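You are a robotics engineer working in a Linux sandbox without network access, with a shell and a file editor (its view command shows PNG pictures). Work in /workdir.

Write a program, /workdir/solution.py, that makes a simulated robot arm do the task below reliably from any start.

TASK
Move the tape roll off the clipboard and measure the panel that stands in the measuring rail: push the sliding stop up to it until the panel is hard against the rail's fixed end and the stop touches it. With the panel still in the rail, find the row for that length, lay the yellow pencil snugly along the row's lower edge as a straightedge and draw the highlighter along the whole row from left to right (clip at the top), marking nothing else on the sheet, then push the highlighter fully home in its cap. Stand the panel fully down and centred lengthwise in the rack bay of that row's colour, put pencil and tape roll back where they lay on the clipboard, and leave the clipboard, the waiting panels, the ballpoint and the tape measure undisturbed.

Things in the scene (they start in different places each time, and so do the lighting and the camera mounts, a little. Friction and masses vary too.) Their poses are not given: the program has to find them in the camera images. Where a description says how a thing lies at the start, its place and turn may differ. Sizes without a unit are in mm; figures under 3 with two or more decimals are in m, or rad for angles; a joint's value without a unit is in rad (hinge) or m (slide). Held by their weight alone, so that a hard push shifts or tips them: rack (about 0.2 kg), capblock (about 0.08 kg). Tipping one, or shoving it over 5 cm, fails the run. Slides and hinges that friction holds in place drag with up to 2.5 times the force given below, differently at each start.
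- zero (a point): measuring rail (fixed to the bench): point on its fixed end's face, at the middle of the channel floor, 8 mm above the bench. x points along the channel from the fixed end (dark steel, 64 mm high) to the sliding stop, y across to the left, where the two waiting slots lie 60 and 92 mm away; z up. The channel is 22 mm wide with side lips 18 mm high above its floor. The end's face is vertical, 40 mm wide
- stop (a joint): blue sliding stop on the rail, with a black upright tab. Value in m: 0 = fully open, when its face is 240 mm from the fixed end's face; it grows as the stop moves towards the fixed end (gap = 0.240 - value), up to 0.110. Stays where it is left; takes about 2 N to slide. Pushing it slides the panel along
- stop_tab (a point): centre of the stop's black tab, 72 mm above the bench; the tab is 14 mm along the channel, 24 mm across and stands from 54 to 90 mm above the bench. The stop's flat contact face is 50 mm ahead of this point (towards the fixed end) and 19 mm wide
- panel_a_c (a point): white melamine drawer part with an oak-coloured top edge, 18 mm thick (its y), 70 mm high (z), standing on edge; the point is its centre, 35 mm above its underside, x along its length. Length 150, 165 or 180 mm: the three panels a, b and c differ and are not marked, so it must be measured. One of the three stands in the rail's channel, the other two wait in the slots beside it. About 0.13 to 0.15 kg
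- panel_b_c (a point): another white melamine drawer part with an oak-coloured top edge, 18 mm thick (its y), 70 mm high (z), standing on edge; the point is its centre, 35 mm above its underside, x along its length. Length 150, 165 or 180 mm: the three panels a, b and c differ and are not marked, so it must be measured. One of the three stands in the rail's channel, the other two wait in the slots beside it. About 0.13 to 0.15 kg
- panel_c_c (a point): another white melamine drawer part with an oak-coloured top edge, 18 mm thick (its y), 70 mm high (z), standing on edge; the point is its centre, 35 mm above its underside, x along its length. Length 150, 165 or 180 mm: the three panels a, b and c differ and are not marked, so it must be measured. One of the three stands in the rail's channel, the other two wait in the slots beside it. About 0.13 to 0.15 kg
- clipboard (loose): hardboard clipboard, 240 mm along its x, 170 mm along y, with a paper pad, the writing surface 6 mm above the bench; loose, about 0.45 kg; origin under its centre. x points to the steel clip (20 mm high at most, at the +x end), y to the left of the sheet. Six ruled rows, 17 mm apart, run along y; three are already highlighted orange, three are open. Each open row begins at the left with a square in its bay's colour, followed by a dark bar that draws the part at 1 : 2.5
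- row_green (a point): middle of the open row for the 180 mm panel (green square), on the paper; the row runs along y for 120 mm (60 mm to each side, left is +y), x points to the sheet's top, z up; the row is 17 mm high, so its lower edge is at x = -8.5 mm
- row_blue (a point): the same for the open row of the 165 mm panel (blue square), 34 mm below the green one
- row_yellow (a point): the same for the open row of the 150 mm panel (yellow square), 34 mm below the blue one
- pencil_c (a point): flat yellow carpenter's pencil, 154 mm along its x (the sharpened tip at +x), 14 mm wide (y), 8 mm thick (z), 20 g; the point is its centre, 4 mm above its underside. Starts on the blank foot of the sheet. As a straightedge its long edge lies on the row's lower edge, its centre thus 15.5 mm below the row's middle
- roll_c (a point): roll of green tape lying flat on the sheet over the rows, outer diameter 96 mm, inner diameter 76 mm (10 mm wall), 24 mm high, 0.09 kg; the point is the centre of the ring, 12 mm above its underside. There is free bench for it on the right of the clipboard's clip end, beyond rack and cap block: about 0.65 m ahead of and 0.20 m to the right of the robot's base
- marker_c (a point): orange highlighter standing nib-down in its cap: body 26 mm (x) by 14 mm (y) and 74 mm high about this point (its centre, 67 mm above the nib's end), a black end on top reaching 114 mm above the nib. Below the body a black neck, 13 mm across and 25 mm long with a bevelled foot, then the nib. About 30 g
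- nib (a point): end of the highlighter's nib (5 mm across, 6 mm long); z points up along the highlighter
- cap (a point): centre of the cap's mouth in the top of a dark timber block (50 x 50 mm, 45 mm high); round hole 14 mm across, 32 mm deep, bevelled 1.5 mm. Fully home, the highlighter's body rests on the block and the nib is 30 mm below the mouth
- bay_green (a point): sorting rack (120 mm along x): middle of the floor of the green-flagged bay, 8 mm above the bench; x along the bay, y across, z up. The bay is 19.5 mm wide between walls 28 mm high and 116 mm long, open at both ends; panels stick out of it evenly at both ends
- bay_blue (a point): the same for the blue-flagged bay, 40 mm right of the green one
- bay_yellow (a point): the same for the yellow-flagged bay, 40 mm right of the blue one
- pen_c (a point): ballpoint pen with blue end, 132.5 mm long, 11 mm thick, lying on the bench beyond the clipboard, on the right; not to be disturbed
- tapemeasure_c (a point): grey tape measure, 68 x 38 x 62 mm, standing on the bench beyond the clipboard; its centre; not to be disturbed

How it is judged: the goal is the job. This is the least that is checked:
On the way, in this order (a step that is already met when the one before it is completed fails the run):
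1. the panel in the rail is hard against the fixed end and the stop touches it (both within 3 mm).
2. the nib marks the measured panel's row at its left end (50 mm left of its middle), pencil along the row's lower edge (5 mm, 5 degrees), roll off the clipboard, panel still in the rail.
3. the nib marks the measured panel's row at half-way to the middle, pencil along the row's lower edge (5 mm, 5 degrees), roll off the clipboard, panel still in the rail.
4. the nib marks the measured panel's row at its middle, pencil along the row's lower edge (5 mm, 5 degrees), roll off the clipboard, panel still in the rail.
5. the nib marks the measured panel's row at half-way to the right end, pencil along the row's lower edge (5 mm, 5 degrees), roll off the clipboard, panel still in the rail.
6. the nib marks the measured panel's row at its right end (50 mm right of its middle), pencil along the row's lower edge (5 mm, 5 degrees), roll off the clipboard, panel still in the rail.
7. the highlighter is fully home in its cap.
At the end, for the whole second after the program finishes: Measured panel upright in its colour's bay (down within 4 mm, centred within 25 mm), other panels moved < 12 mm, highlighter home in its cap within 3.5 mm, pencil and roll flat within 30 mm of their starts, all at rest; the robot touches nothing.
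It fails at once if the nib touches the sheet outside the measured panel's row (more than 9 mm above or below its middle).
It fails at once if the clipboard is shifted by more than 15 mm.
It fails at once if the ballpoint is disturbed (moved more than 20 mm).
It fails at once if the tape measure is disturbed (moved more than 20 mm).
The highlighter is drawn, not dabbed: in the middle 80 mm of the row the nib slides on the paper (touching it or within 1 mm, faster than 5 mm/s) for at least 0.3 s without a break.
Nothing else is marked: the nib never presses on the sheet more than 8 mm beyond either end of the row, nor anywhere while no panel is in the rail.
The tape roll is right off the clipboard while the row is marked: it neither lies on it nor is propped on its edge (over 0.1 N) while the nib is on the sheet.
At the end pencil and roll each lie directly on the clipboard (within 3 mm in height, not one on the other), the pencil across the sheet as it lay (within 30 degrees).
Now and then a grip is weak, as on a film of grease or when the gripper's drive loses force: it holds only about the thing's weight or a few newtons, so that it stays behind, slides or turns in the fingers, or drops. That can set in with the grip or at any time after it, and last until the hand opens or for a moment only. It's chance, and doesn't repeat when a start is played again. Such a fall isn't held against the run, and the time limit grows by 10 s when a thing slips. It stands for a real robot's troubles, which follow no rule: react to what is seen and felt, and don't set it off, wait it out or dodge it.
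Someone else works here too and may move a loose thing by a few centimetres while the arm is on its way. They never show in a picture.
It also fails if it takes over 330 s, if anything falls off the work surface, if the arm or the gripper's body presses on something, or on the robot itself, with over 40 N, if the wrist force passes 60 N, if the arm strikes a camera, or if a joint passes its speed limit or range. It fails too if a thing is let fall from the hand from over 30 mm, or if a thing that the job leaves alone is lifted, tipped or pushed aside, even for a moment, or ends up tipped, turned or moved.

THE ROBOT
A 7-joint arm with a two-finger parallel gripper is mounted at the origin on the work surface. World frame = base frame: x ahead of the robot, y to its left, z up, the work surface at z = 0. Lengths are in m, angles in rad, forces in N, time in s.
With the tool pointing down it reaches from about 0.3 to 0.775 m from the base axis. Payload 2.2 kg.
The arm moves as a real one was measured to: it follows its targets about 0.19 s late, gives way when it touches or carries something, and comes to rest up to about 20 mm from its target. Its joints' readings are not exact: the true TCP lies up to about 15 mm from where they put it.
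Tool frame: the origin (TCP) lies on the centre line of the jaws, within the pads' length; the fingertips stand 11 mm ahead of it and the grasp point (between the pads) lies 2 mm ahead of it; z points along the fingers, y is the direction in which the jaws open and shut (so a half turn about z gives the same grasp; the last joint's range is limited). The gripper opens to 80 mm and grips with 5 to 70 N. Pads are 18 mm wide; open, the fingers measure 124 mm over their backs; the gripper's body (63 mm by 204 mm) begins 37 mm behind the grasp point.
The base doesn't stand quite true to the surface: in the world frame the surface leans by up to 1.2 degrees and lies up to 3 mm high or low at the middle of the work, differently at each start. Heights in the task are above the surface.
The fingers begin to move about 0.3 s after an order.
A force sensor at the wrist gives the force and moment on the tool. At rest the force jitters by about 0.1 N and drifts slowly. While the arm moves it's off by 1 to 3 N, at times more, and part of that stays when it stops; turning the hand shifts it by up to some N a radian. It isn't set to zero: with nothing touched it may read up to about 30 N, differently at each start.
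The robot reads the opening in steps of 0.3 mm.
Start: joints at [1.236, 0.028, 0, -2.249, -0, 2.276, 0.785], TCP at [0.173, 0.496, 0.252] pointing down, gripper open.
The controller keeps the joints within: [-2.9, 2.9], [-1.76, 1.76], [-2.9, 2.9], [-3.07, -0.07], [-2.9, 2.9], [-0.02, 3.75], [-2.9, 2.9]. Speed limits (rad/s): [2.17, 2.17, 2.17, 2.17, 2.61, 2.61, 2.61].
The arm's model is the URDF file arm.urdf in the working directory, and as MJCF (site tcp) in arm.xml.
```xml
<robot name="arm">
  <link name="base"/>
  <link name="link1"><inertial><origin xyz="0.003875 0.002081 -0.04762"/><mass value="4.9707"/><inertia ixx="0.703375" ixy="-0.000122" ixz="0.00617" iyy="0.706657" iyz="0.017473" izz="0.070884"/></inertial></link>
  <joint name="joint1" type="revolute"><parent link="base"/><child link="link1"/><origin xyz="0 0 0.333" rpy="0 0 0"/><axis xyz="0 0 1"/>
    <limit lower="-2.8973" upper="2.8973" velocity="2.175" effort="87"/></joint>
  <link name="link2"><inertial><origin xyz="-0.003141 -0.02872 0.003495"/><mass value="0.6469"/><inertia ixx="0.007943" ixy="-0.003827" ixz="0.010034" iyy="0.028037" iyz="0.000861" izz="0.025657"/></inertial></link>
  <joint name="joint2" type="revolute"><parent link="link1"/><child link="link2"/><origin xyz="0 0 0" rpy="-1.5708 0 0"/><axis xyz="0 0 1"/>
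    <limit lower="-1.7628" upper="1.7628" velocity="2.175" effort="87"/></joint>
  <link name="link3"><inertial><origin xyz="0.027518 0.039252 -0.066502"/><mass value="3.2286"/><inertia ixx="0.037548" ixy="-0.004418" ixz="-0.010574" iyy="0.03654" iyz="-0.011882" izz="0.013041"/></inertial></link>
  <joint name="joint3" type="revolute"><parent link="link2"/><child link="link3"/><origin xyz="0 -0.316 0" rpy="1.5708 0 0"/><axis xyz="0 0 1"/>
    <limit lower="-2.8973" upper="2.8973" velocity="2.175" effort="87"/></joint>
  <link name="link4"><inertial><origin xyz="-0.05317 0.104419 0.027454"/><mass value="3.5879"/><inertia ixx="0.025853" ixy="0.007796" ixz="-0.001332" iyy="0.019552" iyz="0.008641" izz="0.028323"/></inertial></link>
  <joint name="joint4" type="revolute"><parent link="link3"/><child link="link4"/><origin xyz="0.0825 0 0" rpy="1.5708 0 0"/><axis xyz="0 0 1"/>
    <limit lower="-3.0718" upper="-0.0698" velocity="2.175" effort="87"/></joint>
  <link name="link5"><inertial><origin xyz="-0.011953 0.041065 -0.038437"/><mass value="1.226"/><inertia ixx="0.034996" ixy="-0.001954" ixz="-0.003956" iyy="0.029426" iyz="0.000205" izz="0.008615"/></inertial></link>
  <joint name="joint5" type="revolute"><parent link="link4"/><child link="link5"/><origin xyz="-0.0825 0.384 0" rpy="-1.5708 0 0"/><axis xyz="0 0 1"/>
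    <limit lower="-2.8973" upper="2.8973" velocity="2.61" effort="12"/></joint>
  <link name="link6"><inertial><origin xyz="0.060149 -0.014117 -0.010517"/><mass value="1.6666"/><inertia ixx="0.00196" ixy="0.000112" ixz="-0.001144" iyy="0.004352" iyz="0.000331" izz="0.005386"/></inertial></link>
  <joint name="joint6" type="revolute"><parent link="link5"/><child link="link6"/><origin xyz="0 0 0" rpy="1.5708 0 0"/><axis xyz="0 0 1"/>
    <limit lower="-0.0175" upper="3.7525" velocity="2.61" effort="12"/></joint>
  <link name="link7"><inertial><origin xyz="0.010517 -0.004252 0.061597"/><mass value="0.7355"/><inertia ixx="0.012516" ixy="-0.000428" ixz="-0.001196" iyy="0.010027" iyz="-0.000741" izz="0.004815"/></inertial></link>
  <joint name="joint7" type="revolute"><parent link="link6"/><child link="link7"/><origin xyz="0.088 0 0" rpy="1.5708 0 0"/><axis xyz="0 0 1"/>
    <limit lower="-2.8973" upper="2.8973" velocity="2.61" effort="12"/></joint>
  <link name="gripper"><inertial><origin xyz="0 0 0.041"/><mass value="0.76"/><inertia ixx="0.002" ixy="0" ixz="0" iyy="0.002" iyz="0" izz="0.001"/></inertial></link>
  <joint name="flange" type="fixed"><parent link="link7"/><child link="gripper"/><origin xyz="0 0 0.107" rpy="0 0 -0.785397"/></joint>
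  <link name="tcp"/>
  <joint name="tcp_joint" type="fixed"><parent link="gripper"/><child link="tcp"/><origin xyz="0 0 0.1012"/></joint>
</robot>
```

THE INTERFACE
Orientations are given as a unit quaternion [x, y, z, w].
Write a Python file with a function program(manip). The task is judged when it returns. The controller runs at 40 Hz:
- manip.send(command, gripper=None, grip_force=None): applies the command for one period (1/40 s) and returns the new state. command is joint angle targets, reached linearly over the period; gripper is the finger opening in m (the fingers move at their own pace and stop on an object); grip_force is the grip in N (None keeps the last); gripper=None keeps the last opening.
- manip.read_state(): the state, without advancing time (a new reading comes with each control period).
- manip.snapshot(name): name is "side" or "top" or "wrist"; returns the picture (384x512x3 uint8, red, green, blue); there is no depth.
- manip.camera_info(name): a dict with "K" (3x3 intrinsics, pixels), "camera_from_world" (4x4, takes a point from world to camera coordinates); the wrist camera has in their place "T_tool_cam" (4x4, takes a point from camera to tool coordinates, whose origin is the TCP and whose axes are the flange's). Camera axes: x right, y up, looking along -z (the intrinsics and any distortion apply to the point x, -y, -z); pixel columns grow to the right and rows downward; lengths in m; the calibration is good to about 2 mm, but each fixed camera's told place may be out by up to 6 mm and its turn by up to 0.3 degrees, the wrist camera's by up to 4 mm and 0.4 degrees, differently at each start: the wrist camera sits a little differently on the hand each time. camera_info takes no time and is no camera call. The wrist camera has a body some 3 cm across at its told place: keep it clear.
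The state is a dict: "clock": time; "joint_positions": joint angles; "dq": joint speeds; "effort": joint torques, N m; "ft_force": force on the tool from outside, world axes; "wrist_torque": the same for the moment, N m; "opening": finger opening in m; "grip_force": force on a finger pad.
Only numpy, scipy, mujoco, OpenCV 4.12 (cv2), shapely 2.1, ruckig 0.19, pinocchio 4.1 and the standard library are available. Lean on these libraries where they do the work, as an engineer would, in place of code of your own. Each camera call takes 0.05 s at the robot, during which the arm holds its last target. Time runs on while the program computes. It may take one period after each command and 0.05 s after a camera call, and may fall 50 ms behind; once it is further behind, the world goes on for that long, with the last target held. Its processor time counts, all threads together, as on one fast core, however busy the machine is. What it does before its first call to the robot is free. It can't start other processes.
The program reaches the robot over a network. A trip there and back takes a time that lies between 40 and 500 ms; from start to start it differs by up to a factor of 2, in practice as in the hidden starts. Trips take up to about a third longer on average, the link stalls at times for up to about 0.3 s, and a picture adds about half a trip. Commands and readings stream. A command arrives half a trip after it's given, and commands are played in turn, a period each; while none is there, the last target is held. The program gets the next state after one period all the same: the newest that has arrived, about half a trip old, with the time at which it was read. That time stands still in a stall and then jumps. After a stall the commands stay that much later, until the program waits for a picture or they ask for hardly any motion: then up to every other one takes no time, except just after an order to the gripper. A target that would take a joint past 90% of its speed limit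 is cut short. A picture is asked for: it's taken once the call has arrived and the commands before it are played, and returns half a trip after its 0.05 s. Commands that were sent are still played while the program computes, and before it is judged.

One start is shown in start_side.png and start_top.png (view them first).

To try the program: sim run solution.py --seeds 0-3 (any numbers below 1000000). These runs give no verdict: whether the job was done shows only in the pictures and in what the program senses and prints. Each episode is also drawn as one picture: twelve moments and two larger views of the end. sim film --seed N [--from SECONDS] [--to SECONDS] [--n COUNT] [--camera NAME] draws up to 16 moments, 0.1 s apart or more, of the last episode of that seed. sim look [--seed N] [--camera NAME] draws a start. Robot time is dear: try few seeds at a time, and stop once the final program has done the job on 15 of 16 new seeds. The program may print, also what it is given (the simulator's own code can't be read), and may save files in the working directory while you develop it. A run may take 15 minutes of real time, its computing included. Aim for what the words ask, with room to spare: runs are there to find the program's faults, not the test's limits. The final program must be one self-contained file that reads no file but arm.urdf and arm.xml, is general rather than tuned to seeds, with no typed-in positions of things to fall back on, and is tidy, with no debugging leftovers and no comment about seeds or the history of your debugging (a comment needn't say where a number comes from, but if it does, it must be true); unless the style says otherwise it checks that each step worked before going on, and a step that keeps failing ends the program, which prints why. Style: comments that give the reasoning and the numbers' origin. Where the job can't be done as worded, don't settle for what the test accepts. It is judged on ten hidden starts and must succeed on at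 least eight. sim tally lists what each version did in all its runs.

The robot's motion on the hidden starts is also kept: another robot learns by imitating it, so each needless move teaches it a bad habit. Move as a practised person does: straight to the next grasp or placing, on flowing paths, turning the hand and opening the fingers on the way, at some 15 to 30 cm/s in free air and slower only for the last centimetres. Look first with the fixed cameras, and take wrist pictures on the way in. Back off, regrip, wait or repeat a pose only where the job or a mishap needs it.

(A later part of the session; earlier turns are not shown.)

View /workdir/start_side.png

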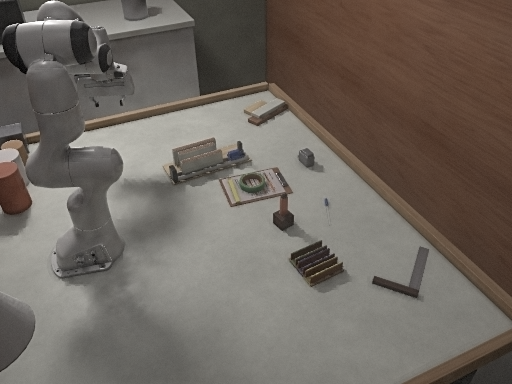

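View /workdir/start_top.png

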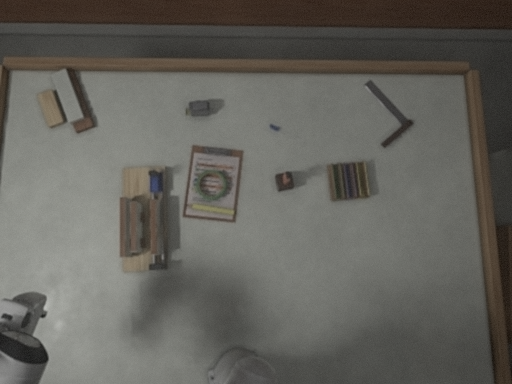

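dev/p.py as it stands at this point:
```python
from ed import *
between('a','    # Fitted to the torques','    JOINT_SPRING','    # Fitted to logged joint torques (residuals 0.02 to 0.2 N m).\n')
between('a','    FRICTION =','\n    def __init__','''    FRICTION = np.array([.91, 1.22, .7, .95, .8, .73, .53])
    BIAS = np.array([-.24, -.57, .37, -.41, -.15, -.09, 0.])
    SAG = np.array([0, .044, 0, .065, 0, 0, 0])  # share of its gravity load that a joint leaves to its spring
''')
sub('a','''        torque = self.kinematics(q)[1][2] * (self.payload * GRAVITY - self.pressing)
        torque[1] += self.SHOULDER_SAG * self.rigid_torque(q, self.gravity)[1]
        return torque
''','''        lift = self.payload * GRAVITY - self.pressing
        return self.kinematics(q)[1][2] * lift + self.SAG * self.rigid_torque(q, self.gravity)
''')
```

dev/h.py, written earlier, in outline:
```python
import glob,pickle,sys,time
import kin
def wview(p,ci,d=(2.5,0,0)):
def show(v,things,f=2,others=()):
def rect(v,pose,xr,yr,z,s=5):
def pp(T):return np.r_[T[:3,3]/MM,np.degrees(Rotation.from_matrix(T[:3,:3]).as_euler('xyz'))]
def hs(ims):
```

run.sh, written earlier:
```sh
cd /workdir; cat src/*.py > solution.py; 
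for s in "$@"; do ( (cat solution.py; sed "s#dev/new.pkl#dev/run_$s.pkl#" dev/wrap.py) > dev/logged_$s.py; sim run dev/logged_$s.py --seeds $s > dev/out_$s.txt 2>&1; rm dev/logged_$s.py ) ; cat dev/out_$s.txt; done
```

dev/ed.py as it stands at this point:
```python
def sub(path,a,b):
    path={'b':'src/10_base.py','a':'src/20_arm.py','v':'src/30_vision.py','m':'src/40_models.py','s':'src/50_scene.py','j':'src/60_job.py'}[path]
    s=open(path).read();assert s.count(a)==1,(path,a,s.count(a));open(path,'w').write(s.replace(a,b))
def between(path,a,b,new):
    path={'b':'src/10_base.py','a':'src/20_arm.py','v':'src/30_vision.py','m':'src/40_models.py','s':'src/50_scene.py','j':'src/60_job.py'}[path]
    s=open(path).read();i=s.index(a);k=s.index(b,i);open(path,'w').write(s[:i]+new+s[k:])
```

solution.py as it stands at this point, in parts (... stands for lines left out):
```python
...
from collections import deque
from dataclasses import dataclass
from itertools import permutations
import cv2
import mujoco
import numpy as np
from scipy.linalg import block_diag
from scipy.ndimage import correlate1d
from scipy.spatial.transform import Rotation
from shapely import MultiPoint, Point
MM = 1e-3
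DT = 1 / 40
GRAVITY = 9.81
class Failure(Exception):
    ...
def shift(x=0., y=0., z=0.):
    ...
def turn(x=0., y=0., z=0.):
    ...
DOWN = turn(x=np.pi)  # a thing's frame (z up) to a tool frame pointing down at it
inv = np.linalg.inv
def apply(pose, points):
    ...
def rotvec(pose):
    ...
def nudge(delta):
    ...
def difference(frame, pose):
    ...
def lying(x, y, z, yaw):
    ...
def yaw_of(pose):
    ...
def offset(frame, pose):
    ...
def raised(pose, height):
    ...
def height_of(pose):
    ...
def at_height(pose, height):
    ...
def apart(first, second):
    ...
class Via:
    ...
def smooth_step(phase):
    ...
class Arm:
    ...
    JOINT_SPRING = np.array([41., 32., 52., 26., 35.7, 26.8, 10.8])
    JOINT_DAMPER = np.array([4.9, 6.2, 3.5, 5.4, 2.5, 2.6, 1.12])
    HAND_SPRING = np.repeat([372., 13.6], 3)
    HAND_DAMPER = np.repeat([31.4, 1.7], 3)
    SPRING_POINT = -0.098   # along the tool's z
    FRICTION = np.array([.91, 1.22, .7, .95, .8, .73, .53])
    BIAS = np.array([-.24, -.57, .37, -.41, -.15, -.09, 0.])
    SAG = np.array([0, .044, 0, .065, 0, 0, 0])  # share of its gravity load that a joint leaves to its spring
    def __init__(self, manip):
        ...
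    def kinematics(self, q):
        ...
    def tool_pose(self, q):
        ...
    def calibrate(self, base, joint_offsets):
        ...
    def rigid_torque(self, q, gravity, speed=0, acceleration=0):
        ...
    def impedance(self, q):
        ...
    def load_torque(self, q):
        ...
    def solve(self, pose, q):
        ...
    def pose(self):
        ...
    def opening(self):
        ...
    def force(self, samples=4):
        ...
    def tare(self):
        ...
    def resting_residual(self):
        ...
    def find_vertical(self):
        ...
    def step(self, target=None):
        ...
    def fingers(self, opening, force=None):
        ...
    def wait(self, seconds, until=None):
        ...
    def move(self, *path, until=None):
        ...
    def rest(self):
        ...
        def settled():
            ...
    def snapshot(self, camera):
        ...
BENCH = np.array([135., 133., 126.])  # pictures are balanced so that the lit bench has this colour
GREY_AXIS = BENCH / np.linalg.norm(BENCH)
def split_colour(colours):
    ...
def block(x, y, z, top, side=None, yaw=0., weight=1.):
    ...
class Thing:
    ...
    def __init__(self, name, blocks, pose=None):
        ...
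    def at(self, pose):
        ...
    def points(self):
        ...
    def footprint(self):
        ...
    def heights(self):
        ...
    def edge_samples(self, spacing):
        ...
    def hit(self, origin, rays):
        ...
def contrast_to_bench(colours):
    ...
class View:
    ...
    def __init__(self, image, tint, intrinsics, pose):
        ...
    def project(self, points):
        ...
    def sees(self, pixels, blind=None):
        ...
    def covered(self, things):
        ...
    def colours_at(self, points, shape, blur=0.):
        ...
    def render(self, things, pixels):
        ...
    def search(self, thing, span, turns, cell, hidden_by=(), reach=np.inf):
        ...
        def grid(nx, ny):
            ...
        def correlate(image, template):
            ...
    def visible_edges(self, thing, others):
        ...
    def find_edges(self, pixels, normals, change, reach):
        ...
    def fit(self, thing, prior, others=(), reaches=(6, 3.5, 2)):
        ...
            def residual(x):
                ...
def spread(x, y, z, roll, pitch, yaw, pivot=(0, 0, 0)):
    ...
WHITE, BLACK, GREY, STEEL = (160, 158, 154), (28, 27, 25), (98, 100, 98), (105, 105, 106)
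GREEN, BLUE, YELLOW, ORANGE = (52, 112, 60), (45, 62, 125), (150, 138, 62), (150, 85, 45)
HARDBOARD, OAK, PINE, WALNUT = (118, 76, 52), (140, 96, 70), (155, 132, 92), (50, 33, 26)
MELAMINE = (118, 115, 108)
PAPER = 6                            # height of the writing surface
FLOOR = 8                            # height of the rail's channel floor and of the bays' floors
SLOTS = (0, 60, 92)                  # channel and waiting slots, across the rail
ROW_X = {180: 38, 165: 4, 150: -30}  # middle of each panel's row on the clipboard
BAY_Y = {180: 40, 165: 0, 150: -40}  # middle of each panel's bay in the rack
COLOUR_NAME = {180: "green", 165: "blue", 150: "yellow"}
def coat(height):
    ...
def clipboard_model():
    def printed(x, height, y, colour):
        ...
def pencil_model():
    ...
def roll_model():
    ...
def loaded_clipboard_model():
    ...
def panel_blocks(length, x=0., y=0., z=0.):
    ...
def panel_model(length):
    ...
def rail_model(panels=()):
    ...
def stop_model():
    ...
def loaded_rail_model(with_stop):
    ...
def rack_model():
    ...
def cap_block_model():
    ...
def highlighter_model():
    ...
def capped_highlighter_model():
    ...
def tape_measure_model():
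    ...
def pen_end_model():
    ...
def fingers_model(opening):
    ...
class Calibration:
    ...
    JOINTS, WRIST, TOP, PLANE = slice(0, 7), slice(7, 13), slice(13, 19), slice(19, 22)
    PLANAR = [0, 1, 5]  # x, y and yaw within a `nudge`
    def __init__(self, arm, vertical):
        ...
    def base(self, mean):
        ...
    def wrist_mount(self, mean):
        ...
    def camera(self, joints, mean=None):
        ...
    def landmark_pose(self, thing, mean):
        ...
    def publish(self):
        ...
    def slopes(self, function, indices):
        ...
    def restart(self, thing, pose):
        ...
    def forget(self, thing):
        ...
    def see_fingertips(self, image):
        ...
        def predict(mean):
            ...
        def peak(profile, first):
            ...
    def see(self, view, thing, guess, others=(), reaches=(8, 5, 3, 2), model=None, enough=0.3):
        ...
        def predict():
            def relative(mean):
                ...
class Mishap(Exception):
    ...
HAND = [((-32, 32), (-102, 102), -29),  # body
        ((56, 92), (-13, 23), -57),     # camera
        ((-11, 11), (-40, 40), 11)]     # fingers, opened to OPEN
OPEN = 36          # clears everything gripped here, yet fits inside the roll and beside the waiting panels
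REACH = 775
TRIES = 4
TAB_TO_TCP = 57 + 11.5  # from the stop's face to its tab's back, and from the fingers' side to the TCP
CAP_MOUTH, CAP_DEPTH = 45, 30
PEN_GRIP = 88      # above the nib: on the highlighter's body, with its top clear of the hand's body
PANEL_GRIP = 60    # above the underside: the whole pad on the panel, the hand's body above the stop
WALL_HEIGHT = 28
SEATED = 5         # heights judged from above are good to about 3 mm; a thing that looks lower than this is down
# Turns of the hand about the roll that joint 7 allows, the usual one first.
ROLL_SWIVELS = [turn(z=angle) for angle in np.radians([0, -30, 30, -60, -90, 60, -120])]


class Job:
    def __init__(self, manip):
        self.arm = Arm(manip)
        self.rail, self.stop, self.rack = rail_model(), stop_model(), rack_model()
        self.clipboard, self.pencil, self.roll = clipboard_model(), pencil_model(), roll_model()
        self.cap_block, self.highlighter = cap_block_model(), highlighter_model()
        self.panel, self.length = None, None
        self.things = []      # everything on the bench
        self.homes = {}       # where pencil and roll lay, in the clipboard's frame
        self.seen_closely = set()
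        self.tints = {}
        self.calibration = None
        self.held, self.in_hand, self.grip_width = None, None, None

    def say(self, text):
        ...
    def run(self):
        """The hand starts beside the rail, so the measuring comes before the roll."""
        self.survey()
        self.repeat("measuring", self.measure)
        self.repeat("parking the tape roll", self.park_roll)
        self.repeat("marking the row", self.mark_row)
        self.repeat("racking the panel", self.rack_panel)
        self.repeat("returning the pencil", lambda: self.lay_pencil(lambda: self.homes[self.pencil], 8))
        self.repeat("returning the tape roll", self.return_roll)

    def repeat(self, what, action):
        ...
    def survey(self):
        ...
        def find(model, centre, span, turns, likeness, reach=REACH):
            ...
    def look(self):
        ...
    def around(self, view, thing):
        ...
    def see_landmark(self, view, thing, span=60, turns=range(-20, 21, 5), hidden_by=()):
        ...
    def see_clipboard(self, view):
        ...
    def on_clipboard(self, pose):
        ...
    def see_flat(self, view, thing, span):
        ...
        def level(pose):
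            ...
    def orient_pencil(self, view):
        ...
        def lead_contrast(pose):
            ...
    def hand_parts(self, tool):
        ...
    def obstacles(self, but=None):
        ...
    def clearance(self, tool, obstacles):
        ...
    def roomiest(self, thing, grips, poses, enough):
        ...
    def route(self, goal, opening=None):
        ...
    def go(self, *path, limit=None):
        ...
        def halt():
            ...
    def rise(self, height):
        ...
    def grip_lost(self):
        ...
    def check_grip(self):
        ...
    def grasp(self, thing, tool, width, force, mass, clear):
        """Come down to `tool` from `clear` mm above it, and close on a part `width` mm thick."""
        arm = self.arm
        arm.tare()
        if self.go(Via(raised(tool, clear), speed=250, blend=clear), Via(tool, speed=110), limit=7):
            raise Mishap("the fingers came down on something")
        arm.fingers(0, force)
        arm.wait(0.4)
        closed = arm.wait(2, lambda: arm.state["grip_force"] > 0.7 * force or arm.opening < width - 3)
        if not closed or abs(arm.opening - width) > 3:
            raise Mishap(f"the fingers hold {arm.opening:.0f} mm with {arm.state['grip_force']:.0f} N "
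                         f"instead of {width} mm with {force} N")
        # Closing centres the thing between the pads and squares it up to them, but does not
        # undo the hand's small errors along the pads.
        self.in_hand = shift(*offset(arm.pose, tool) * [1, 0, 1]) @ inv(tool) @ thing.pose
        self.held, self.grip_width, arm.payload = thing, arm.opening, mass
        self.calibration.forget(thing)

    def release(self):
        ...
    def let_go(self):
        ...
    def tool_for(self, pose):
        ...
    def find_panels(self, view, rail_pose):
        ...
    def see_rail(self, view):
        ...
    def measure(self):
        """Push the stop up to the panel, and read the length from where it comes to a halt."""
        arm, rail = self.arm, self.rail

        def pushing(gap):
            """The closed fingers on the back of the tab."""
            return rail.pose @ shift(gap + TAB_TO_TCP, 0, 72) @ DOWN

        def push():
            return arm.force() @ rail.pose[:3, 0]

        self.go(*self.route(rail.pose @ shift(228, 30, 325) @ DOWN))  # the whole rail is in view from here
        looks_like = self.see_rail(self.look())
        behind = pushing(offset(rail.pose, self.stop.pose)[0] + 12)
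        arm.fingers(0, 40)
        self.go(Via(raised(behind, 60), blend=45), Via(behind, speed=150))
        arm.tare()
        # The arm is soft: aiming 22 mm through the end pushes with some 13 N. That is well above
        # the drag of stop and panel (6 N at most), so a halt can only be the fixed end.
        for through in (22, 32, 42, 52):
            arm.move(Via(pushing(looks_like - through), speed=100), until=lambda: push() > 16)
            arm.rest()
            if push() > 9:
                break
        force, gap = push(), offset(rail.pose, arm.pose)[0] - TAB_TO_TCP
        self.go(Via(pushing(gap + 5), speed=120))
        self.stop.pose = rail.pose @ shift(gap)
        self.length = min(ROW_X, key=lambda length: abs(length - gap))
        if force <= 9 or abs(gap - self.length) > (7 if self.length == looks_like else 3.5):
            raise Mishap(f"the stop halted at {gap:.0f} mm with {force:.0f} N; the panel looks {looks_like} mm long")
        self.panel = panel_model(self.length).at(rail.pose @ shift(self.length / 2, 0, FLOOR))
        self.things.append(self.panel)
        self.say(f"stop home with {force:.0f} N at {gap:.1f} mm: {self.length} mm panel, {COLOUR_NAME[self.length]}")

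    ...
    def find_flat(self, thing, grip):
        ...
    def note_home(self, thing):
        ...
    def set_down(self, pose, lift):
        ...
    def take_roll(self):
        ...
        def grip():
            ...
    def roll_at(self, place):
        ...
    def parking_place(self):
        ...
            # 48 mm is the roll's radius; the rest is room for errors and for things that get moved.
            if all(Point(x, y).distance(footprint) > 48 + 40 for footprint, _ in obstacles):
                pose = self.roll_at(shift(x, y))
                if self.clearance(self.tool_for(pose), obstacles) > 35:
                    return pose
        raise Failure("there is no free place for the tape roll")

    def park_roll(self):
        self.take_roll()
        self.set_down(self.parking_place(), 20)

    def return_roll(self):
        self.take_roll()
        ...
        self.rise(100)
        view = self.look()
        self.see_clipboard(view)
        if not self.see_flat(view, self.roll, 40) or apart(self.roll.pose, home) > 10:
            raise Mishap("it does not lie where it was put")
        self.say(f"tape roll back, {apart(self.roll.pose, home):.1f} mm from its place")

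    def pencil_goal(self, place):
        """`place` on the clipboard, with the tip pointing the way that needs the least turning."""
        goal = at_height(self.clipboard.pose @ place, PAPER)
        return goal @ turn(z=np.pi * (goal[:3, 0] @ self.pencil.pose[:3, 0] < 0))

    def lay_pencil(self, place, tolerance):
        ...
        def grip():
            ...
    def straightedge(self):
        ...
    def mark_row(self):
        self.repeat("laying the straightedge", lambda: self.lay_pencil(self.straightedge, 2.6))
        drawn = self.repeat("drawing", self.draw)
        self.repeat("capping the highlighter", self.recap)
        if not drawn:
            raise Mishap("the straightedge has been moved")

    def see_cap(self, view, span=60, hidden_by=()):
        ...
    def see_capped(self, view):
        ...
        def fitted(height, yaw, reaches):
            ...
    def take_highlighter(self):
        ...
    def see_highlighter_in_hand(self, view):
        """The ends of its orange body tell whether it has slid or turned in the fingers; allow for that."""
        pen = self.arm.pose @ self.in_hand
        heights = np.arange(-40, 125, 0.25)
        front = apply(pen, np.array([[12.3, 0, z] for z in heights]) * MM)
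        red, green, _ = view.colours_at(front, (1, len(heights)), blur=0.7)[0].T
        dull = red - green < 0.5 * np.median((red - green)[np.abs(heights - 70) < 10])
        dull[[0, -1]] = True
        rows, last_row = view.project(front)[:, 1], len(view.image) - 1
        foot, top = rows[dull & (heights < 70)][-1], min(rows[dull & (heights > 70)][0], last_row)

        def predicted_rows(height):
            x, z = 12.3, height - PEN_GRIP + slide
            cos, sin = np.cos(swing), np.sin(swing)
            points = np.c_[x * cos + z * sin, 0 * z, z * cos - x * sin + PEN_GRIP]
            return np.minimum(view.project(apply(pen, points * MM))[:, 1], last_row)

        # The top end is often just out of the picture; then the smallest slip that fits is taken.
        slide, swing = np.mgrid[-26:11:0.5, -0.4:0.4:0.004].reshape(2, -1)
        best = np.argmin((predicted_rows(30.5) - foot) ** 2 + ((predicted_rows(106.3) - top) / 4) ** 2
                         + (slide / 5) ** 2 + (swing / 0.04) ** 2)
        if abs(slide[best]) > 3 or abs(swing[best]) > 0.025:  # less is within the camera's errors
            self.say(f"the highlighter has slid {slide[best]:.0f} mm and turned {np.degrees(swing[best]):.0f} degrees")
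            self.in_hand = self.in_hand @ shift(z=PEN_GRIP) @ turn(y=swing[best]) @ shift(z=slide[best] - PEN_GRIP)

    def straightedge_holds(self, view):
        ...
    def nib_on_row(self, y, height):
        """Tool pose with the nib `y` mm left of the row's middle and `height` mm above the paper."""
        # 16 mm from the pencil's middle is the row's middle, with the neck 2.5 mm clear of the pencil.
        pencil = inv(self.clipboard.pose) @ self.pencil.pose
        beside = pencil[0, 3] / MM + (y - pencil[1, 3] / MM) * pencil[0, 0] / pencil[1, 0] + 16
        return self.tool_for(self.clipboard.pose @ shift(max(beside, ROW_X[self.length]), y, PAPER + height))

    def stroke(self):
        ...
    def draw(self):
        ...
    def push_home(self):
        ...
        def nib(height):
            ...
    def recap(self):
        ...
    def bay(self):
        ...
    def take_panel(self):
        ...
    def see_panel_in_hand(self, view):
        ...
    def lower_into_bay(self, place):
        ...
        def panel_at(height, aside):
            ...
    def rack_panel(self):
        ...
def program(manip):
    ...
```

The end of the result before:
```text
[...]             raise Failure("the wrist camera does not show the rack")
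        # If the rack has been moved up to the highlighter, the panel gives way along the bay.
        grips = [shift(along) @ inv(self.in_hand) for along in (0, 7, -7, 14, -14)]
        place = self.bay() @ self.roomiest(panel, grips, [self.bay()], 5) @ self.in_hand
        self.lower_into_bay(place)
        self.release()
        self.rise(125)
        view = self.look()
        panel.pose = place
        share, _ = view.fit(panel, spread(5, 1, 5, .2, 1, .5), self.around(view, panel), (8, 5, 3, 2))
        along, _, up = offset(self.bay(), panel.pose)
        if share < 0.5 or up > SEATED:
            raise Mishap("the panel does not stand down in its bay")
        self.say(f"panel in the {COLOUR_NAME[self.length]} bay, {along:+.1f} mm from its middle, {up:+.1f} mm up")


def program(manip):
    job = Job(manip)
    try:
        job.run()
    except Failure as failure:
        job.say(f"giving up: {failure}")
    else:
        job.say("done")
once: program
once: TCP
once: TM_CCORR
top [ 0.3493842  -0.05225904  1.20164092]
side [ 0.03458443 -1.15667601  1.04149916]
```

```bash
cd /workdir && cat > dev/p.py <<'E'
from ed import *
between('j','    def park_roll','    def pencil_goal','''    def put_roll(self, pose):
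        """Set the held roll down at `pose` and check on the way up that it lies there."""
        self.set_down(pose, 20)
        self.rise(100)
        view = self.look()
        if self.on_clipboard(pose):
            self.see_clipboard(view)
        if not self.see_flat(view, self.roll, 40) or apart(self.roll.pose, pose) > 10:
            raise Mishap("it does not lie where it was put")
        self.say(f"tape roll lies on the {'clipboard' if self.on_clipboard(pose) else 'bench'}, "
                 f"{apart(self.roll.pose, pose):.1f} mm from its place")

    def park_roll(self):
        self.take_roll()
        self.put_roll(self.parking_place())

    def return_roll(self):
        self.take_roll()
        home = self.roll_at(self.clipboard.pose @ self.homes[self.roll])
        grip = self.roomiest(self.roll, [swivel @ inv(self.in_hand) for swivel in ROLL_SWIVELS], [home], 12)
        self.put_roll(home @ grip @ self.in_hand)

''')
s=open('src/60_job.py').read()
s=s.replace('place())','place)').replace('`place()`','`place`').replace('self.parking_place)','self.parking_place())').replace('lambda: self.lay_pencil(lambda: self.homes[self.pencil], 8)','lambda: self.lay_pencil(self.homes[self.pencil], 8)').replace('self.lay_pencil(self.straightedge, 2.6)','self.lay_pencil(self.straightedge(), 2.6)')
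open('src/60_job.py','w').write(s)
sub('j','good to about 3 mm;','good to about 4 mm;')
sub('j','(6 N at most)','(up to 5 N and about 1 N)')
sub('j',"# 16 mm from the pencil's middle is the row's middle, with the neck 2.5 mm clear of the pencil.","# 16 mm from the pencil's middle: 0.5 mm above the row's middle, the neck 2.5 mm clear of the pencil.")
sub('j',"        # The top end is often just out of the picture; then the smallest slip that fits is taken.\n","        # Unslipped, the orange is seen to run from 30.5 to 106.3 mm up its front. The top end is\n        # often just out of the picture; then the smallest slip that fits is taken.\n")
sub('j','''        self.seen_closely = set()
        self.tints = {}
''','''        self.seen_closely = set()
        self.tints = {}       # colour of the bare bench in each camera
''')
sub('j','''        self.held, self.in_hand, self.grip_width = None, None, None
''','''        self.held, self.grip_width = None, None
        self.in_hand = None   # pose of the held thing in the tool frame
''')
sub('j','''        if force <= 9 or abs''','''        # The felt gap decides; it has to be closer to a length when the picture does not back it up.
        if force <= 9 or abs''')
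sub('j','''        """Come down to `tool` from `clear` mm above it, and close on a part `width` mm thick."""''','''        """Come down to `tool` from `clear` mm above it, and close with `force` N on `width` mm of `mass` kg."""''')
E
python3 dev/p.py; cat src/*.py > solution.py; awk 'length>120' solution.py; grep -n "place)" solution.py; rm -f probe.py; sim run solution.py --seeds 100-103
```

```text
1301:    def roll_at(self, place):
1303:        return lying(*place[:2, 3] / MM, PAPER * self.on_clipboard(place), yaw_of(self.clipboard.pose) + np.pi / 2)
1341:    def pencil_goal(self, place):
1350:            goal = self.pencil_goal(place)
1356:        self.set_down(self.pencil_goal(place), 14)
1362:        along, across, *_, angle = difference(self.pencil_goal(place), self.pencil.pose)
1567:    def lower_into_bay(self, place):
1604:        self.lower_into_bay(place)
seed 100: ran (39.03 s, 1.25 s of it while the program computed)
  peaks (forces smoothed over 0.04 s; joint_speed as a share of its limit): {'wrist_N': 14.88, 'joint_speed': 0.63}
  printed:
      9.9 s  stop home with 14 N at 180.7 mm: 180 mm panel, green
     18.8 s  tape roll lies on the bench, 2.1 mm from its place
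     25.6 s  pencil lies +0.8 mm across, -0.7 mm along, -0.1 degrees from its place
     37.5 s  giving up: the nib does not reach the paper
seed 101: ran (73.8 s, 1.99 s of it while the program computed)
  peaks (forces smoothed over 0.04 s; joint_speed as a share of its limit): {'wrist_N': 14.49, 'joint_speed': 0.6}
  printed:
      8.0 s  stop home with 13 N at 180.4 mm: 180 mm panel, green
     17.6 s  tape roll lies on the bench, 1.0 mm from its place
     24.6 s  pencil lies -0.4 mm across, +0.2 mm along, +0.0 degrees from its place
     36.3 s  stroke pressed with 3.7 to 2.9 N, ending +1.7 mm short
     42.1 s  highlighter home, seen +1.2 mm up
     55.6 s  panel in the green bay, -0.7 mm from its middle, -2.7 mm up
     63.5 s  pencil lies -0.3 mm across, +0.2 mm along, +0.1 degrees from its place
     72.3 s  tape roll lies on the clipboard, 0.9 mm from its place
     72.3 s  done
seed 102: ran (75.68 s, 1.94 s of it while the program computed)
  peaks (forces smoothed over 0.04 s; joint_speed as a share of its limit): {'wrist_N': 14.76, 'joint_speed': 0.64}; upsets: ['rack was moved 26 mm at 16.2 s']
  printed:
      9.2 s  stop home with 13 N at 181.4 mm: 180 mm panel, green
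     18.8 s  tape roll lies on the bench, 0.8 mm from its place
     25.7 s  pencil lies +0.1 mm across, -0.8 mm along, -0.2 degrees from its place
     33.0 s  the highlighter has slid -5 mm and turned -0 degrees
     37.1 s  stroke pressed with 1.3 to 2.2 N, ending +1.0 mm short
     43.0 s  highlighter home, seen -0.9 mm up
     57.7 s  panel in the green bay, -0.8 mm from its middle, -4.5 mm up
     65.6 s  pencil lies +0.3 mm across, +0.4 mm along, +0.3 degrees from its place
     74.2 s  tape roll lies on the clipboard, 1.4 mm from its place
     74.2 s  done
seed 103: ran (73.38 s, 1.97 s of it while the program computed)
  peaks (forces smoothed over 0.04 s; joint_speed as a share of its limit): {'wrist_N': 14.79, 'joint_speed': 0.66}; upsets: ['rack was moved 18 mm at 14.9 s']
  printed:
      9.4 s  stop home with 14 N at 151.5 mm: 150 mm panel, yellow
     17.6 s  tape roll lies on the bench, 0.4 mm from its place
     23.9 s  pencil lies -0.2 mm across, -0.5 mm along, -0.1 degrees from its place
     36.2 s  stroke pressed with 2.8 to 2.3 N, ending +1.6 mm short
     42.2 s  highlighter home, seen +2.1 mm up
     57.1 s  panel in the yellow bay, -0.6 mm from its middle, -1.5 mm up
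     64.7 s  pencil lies -0.3 mm across, +0.2 mm along, -0.1 degrees from its place
     71.9 s  tape roll lies on the clipboard, 1.2 mm from its place
     71.9 s  done
seed 100 drawn, picture: /workdir/pics/film_64_100.png
seed 101 drawn, picture: /workdir/pics/film_64_101.png
seed 102 drawn, picture: /workdir/pics/film_64_102.png
seed 103 drawn, picture: /workdir/pics/film_64_103.png
4 run
```

```bash
cd /workdir && sim film --seed 100 --from 30 --to 38 --n 16 --camera wrist; sim film --seed 100 --from 33 --to 38 --n 6 --camera side; wc -l solution.py
```

```text
picture: /workdir/pics/part_2_100.png
picture: /workdir/pics/part_3_100.png
1623 solution.py
```

View /workdir/pics/part_2_100.png

View /workdir/pics/part_3_100.png

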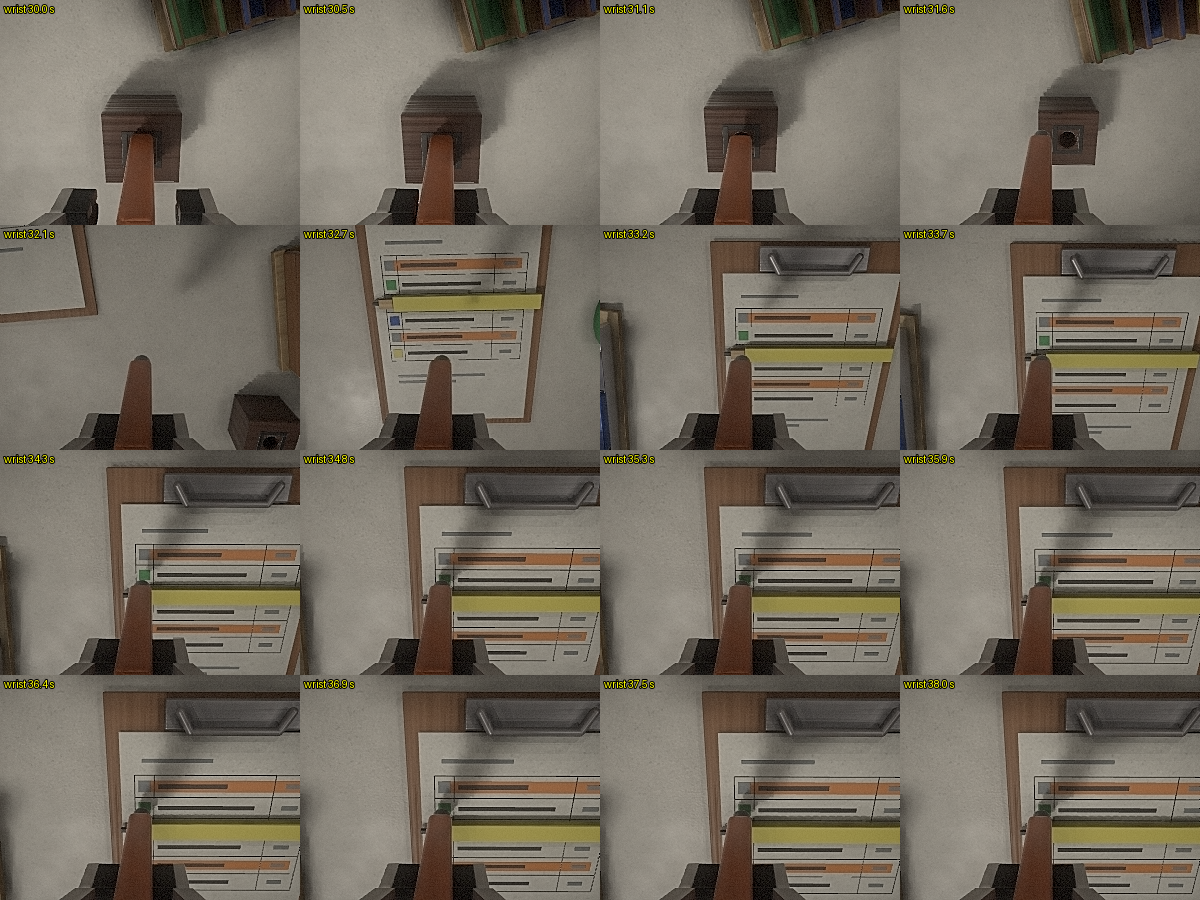

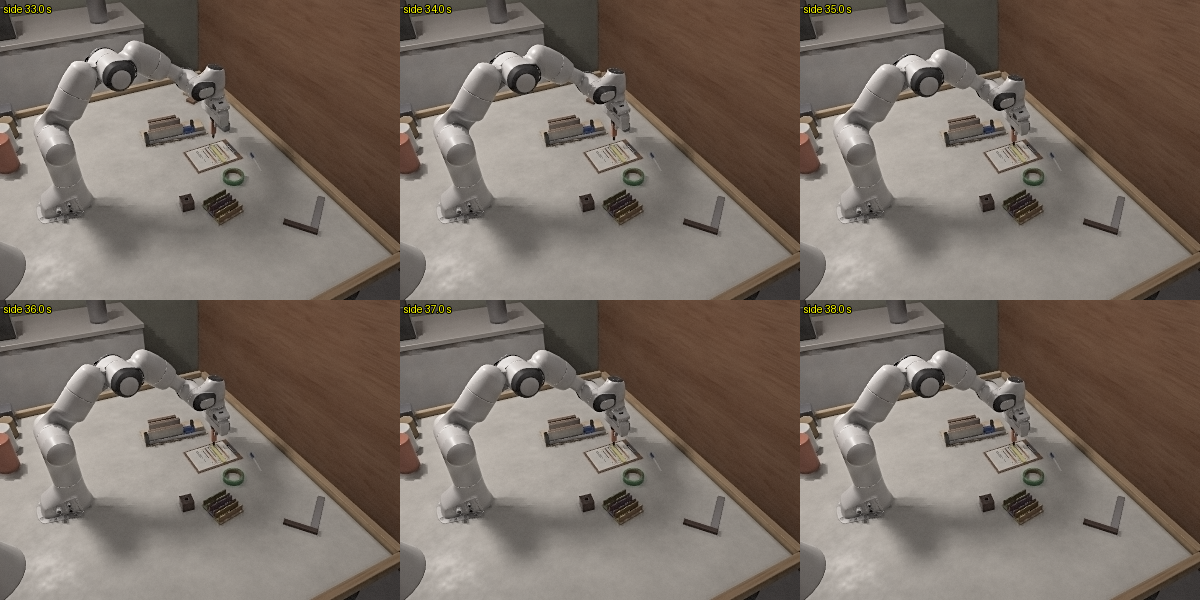

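```bash
cd /workdir && bash dev/run.sh 100; cat > dev/f.py <<'E'
from h import *
log,pics,tints,cal=pickle.load(open(f'dev/run_100.pkl','rb'))
k=pics[8]['k'];print([(x[0]) for x in pics[8]['fits']],pics[8]['state']['ft_force'],pics[8]['state']['dq'])
for l in log[k-12:k]+log[k:k+230:5]:print(round(l[1]['clock'],2),pp(l[2]@DOWN)[:3],pp(l[3]@DOWN)[:3],np.array(l[1]['ft_force']),l[4],round(l[1]['grip_force'],1),np.abs(l[1]['dq']).max().round(3))
E
python3 dev/f.py
```

```text
seed 100: ran (75.58 s, 2.02 s of it while the program computed)
  peaks (forces smoothed over 0.04 s; joint_speed as a share of its limit): {'wrist_N': 14.88, 'joint_speed': 0.62}
  printed:
      9.8 s  stop home with 14 N at 180.7 mm: 180 mm panel, green
     18.7 s  tape roll lies on the bench, 2.2 mm from its place
     25.5 s  pencil lies +0.8 mm across, -0.6 mm along, -0.1 degrees from its place
     38.3 s  stroke pressed with 2.0 to 1.5 N, ending +2.5 mm short
     45.3 s  highlighter home, seen -0.2 mm up
     59.0 s  panel in the green bay, -0.1 mm from its middle, -1.7 mm up
     66.7 s  pencil lies +0.2 mm across, +0.2 mm along, +0.1 degrees from its place
     73.9 s  tape roll lies on the clipboard, 1.1 mm from its place
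     73.9 s  done
    cal [-0.11, 0.3, 0.05, 0.07, 1.3, -1.18, -2.73, 0.8, -1.08, -1.66, 0.19, -0.04, -0.22, 0.97, -0.14, 0.66]
seed 100 drawn, picture: /workdir/pics/film_65_100.png
1 run
['clipboard', 'pencil'] [ 3.82 -5.72 -2.93] [-0.  0.  0. -0. -0.  0.  0.]
32.81 [693.32  65.37 130.08] [674.25  45.72 150.33] [ 3.38 -4.17 -3.17] [ 3.63 -6.81 -2.81] 45.0 0.574
32.84 [693.47  65.53 128.3 ] [677.68  49.33 150.31] [ 3.84 -5.45 -3.54] [ 3.63 -6.81 -2.81] 45.0 0.521
32.87 [693.55  65.61 127.06] [680.    51.75 150.29] [ 4.76 -4.86 -2.8 ] [ 3.63 -6.81 -2.81] 45.0 0.482
32.89 [693.58  65.64 126.36] [682.11  53.95 150.26] [ 4.1  -5.37 -2.27] [ 3.63 -6.81 -2.81] 45.0 0.44
32.92 [693.59  65.65 126.11] [683.98  55.89 150.06] [ 2.98 -5.32 -1.96] [ 3.63 -6.81 -2.81] 45.0 0.395
32.94 [693.59  65.65 126.09] [685.64  57.67 149.6 ] [ 3.3  -5.24 -1.52] [ 3.63 -6.81 -2.81] 45.0 0.351
32.97 [693.59  65.65 126.09] [687.11  59.23 148.72] [ 3.69 -5.4  -1.34] [ 3.63 -6.81 -2.81] 45.0 0.301
32.99 [693.59  65.65 126.09] [688.45  60.57 147.32] [ 4.09 -5.18 -0.72] [ 3.63 -6.81 -2.81] 45.0 0.257
33.02 [693.59  65.65 126.09] [689.48  61.74 145.46] [ 4.01 -4.87 -0.27] [ 3.63 -6.81 -2.81] 45.0 0.262
33.03 [693.59  65.65 126.09] [689.99  62.36 143.99] [ 2.83 -5.9  -1.11] [ 3.63 -6.81 -2.81] 45.0 0.264
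33.06 [693.59  65.65 126.09] [690.57  63.18 141.51] [ 2.74 -5.3  -2.23] [ 3.63 -6.81 -2.81] 45.0 0.257
33.08 [693.59  65.65 126.09] [691.16  63.89 138.89] [ 2.84 -4.86 -3.03] [ 3.63 -6.81 -2.81] 45.0 0.242
33.58 [692.75  64.83 126.06] [692.48  64.72 127.03] [ 3.68 -5.36 -2.99] [ 3.41 -5.31 -1.64] 45.0 0.001
33.69 [692.66  64.96 121.07] [692.48  64.71 127.02] [ 3.56 -6.07 -3.31] [ 3.41 -5.31 -1.64] 45.0 0.002
33.83 [692.46  65.25 109.28] [692.47  64.72 127.01] [ 3.55 -5.53 -3.18] [ 3.41 -5.31 -1.64] 45.0 0.002
33.93 [692.34  65.42 102.22] [692.44  64.71 126.21] [ 3.15 -5.71 -2.5 ] [ 3.41 -5.31 -1.64] 45.0 0.043
34.1 [692.34  65.43 100.47] [692.25  65.02 114.39] [ 3.7  -5.71 -1.89] [ 3.41 -5.31 -1.64] 45.0 0.183
34.23 [692.34  65.43  97.63] [692.04  65.25 105.02] [ 3.48 -5.29 -3.73] [ 3.41 -5.31 -1.64] 45.0 0.089
34.35 [692.34  65.43  94.77] [691.83  65.29 102.48] [ 3.99 -5.66 -2.82] [ 3.41 -5.31 -1.64] 45.0 0.018
34.45 [692.34  65.43  93.26] [691.67  65.3  100.61] [ 3.38 -5.84 -3.04] [ 3.41 -5.31 -1.64] 45.0 0.039
34.59 [692.34  65.43  93.09] [691.78  65.31  97.27] [ 3.89 -5.38 -2.98] [ 3.41 -5.31 -1.64] 45.0 0.039
34.7 [692.34  65.43  93.09] [691.89  65.34  95.3 ] [ 3.14 -5.64 -3.6 ] [ 3.41 -5.31 -1.64] 45.0 0.025
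34.81 [692.34  65.43  93.09] [692.05  65.36  94.75] [ 3.74 -5.77 -2.51] [ 3.41 -5.31 -1.64] 45.0 0.009
34.92 [692.34  65.43  93.09] [692.09  65.36  94.58] [ 3.57 -5.85 -0.99] [ 3.41 -5.31 -1.64] 45.0 0.009
35.04 [692.34  65.43  92.45] [692.17  65.34  94.55] [ 3.48 -5.62 -1.07] [ 3.41 -5.31 -1.64] 45.0 0.002
35.21 [692.34  65.43  91.11] [692.17  65.37  94.55] [ 3.31 -5.86 -0.62] [ 3.41 -5.31 -1.64] 45.0 0.002
35.34 [692.34  65.43  91.09] [692.17  65.36  94.53] [ 3.59 -5.85 -0.71] [ 3.41 -5.31 -1.64] 45.0 0.001
35.48 [692.34  65.43  91.09] [692.27  65.39  94.42] [ 3.2  -5.78  0.43] [ 3.41 -5.31 -1.64] 45.0 0.002
35.6 [692.34  65.29  91.09] [692.33  65.37  94.47] [ 3.07 -5.65  0.38] [ 3.41 -5.31 -1.64] 45.0 0.001
35.71 [692.35  64.43  91.09] [692.32  65.38  94.46] [ 2.81 -5.84  0.28] [ 3.41 -5.31 -1.64] 45.0 0.002
35.85 [692.36  62.3   91.09] [692.33  65.39  94.46] [ 3.19 -5.67  0.16] [ 3.41 -5.31 -1.64] 45.0 0.001
35.97 [692.39  58.62  91.09] [692.32  65.38  94.46] [ 2.96 -5.47  0.26] [ 3.41 -5.31 -1.64] 45.0 0.003
36.08 [692.42  53.24  91.09] [692.33  64.95  94.41] [ 2.97 -4.38  0.72] [ 3.41 -5.31 -1.64] 45.0 0.029
36.21 [692.47  46.21  91.09] [692.32  64.06  94.43] [ 2.85 -4.13  0.56] [ 3.41 -5.31 -1.64] 45.0 0.032
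36.29 [692.53  37.67  91.09] [692.48  62.38  94.4 ] [ 3.22 -4.02  0.27] [ 3.41 -5.31 -1.64] 45.0 0.041
36.45 [692.6   27.89  91.09] [692.88  56.05  94.42] [ 4.26 -3.99 -0.07] [ 3.41 -5.31 -1.64] 45.0 0.079
36.57 [692.67  17.23  91.09] [693.12  49.    94.4 ] [ 3.44 -3.71  0.36] [ 3.41 -5.31 -1.64] 45.0 0.096
36.72 [692.74   6.09  91.09] [693.35  38.1   94.42] [ 3.97 -4.67  0.24] [ 3.41 -5.31 -1.64] 45.0 0.111
36.82 [692.82  -5.11  91.09] [693.45  30.08  94.39] [ 3.21 -3.87 -0.2 ] [ 3.41 -5.31 -1.64] 45.0 0.12
36.96 [692.89 -15.94  91.09] [693.55  17.98  94.38] [ 3.25 -4.67 -0.34] [ 3.41 -5.31 -1.64] 45.0 0.125
37.09 [692.96 -25.97  91.09] [693.64   6.08  94.37] [ 3.25 -4.61 -0.08] [ 3.41 -5.31 -1.64] 45.0 0.128
37.21 [693.02 -34.84  91.09] [693.66  -4.26  94.36] [ 3.42 -4.58  0.56] [ 3.41 -5.31 -1.64] 45.0 0.127
37.33 [693.07 -42.28  91.09] [693.59 -14.94  94.41] [ 2.63 -4.1  -0.66] [ 3.41 -5.31 -1.64] 45.0 0.118
37.42 [693.11 -48.08  91.09] [693.48 -21.57  94.39] [ 3.81 -3.75 -0.19] [ 3.41 -5.31 -1.64] 45.0 0.109
37.59 [693.14 -52.18  91.09] [693.35 -33.59  94.37] [ 4.11 -4.11 -0.6 ] [ 3.41 -5.31 -1.64] 45.0 0.088
37.71 [693.16 -54.67  91.09] [693.36 -40.11  94.39] [ 3.81 -4.39  0.02] [ 3.41 -5.31 -1.64] 45.0 0.073
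37.76 [693.17 -55.81  91.09] [693.37 -42.53  94.4 ] [ 4.11 -3.69 -0.29] [ 3.41 -5.31 -1.64] 45.0 0.066
37.76 [693.17 -56.07  91.09] [693.37 -42.53  94.4 ] [ 4.11 -3.69 -0.29] [ 3.41 -5.31 -1.64] 45.0 0.066
38.08 [693.17 -56.07  91.09] [693.41 -51.59  94.39] [ 3.53 -4.15 -0.25] [ 3.41 -5.31 -1.64] 45.0 0.015
38.21 [693.17 -56.07  91.09] [693.44 -52.19  94.38] [ 3.82 -4.28 -0.18] [ 3.41 -5.31 -1.64] 45.0 0.002
38.29 [693.17 -56.07  91.09] [693.43 -52.22  94.38] [ 3.71 -3.96 -0.15] [ 3.41 -5.31 -1.64] 45.0 0.001
38.42 [693.17 -56.07  94.68] [693.42 -52.31  94.37] [ 3.54 -4.03 -0.19] [ 3.41 -5.31 -1.64] 45.0 0.003
38.58 [693.17 -56.07 110.52] [693.39 -52.89  94.35] [ 4.   -4.09 -0.26] [ 3.41 -5.31 -1.64] 45.0 0.005
38.72 [693.15 -56.08 132.1 ] [693.41 -53.15  94.38] [ 3.88 -3.98 -0.33] [ 3.41 -5.31 -1.64] 45.0 0.001
38.83 [691.42 -57.17 146.39] [693.7  -53.41  94.89] [ 3.92 -5.53 -3.81] [ 3.41 -5.31 -1.64] 45.0 0.026
38.97 [684.13 -61.76 149.07] [693.56 -55.21 104.14] [ 4.08 -6.16 -4.31] [ 3.41 -5.31 -1.64] 45.0 0.219
39.08 [669.14 -71.2  149.55] [693.26 -56.1  120.7 ] [ 3.72 -5.24 -3.04] [ 3.41 -5.31 -1.64] 45.0 0.287
39.19 [646.03 -85.76 150.3 ] [692.55 -56.54 138.5 ] [ 3.69 -4.33 -2.1 ] [ 3.41 -5.31 -1.64] 45.0 0.213
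```

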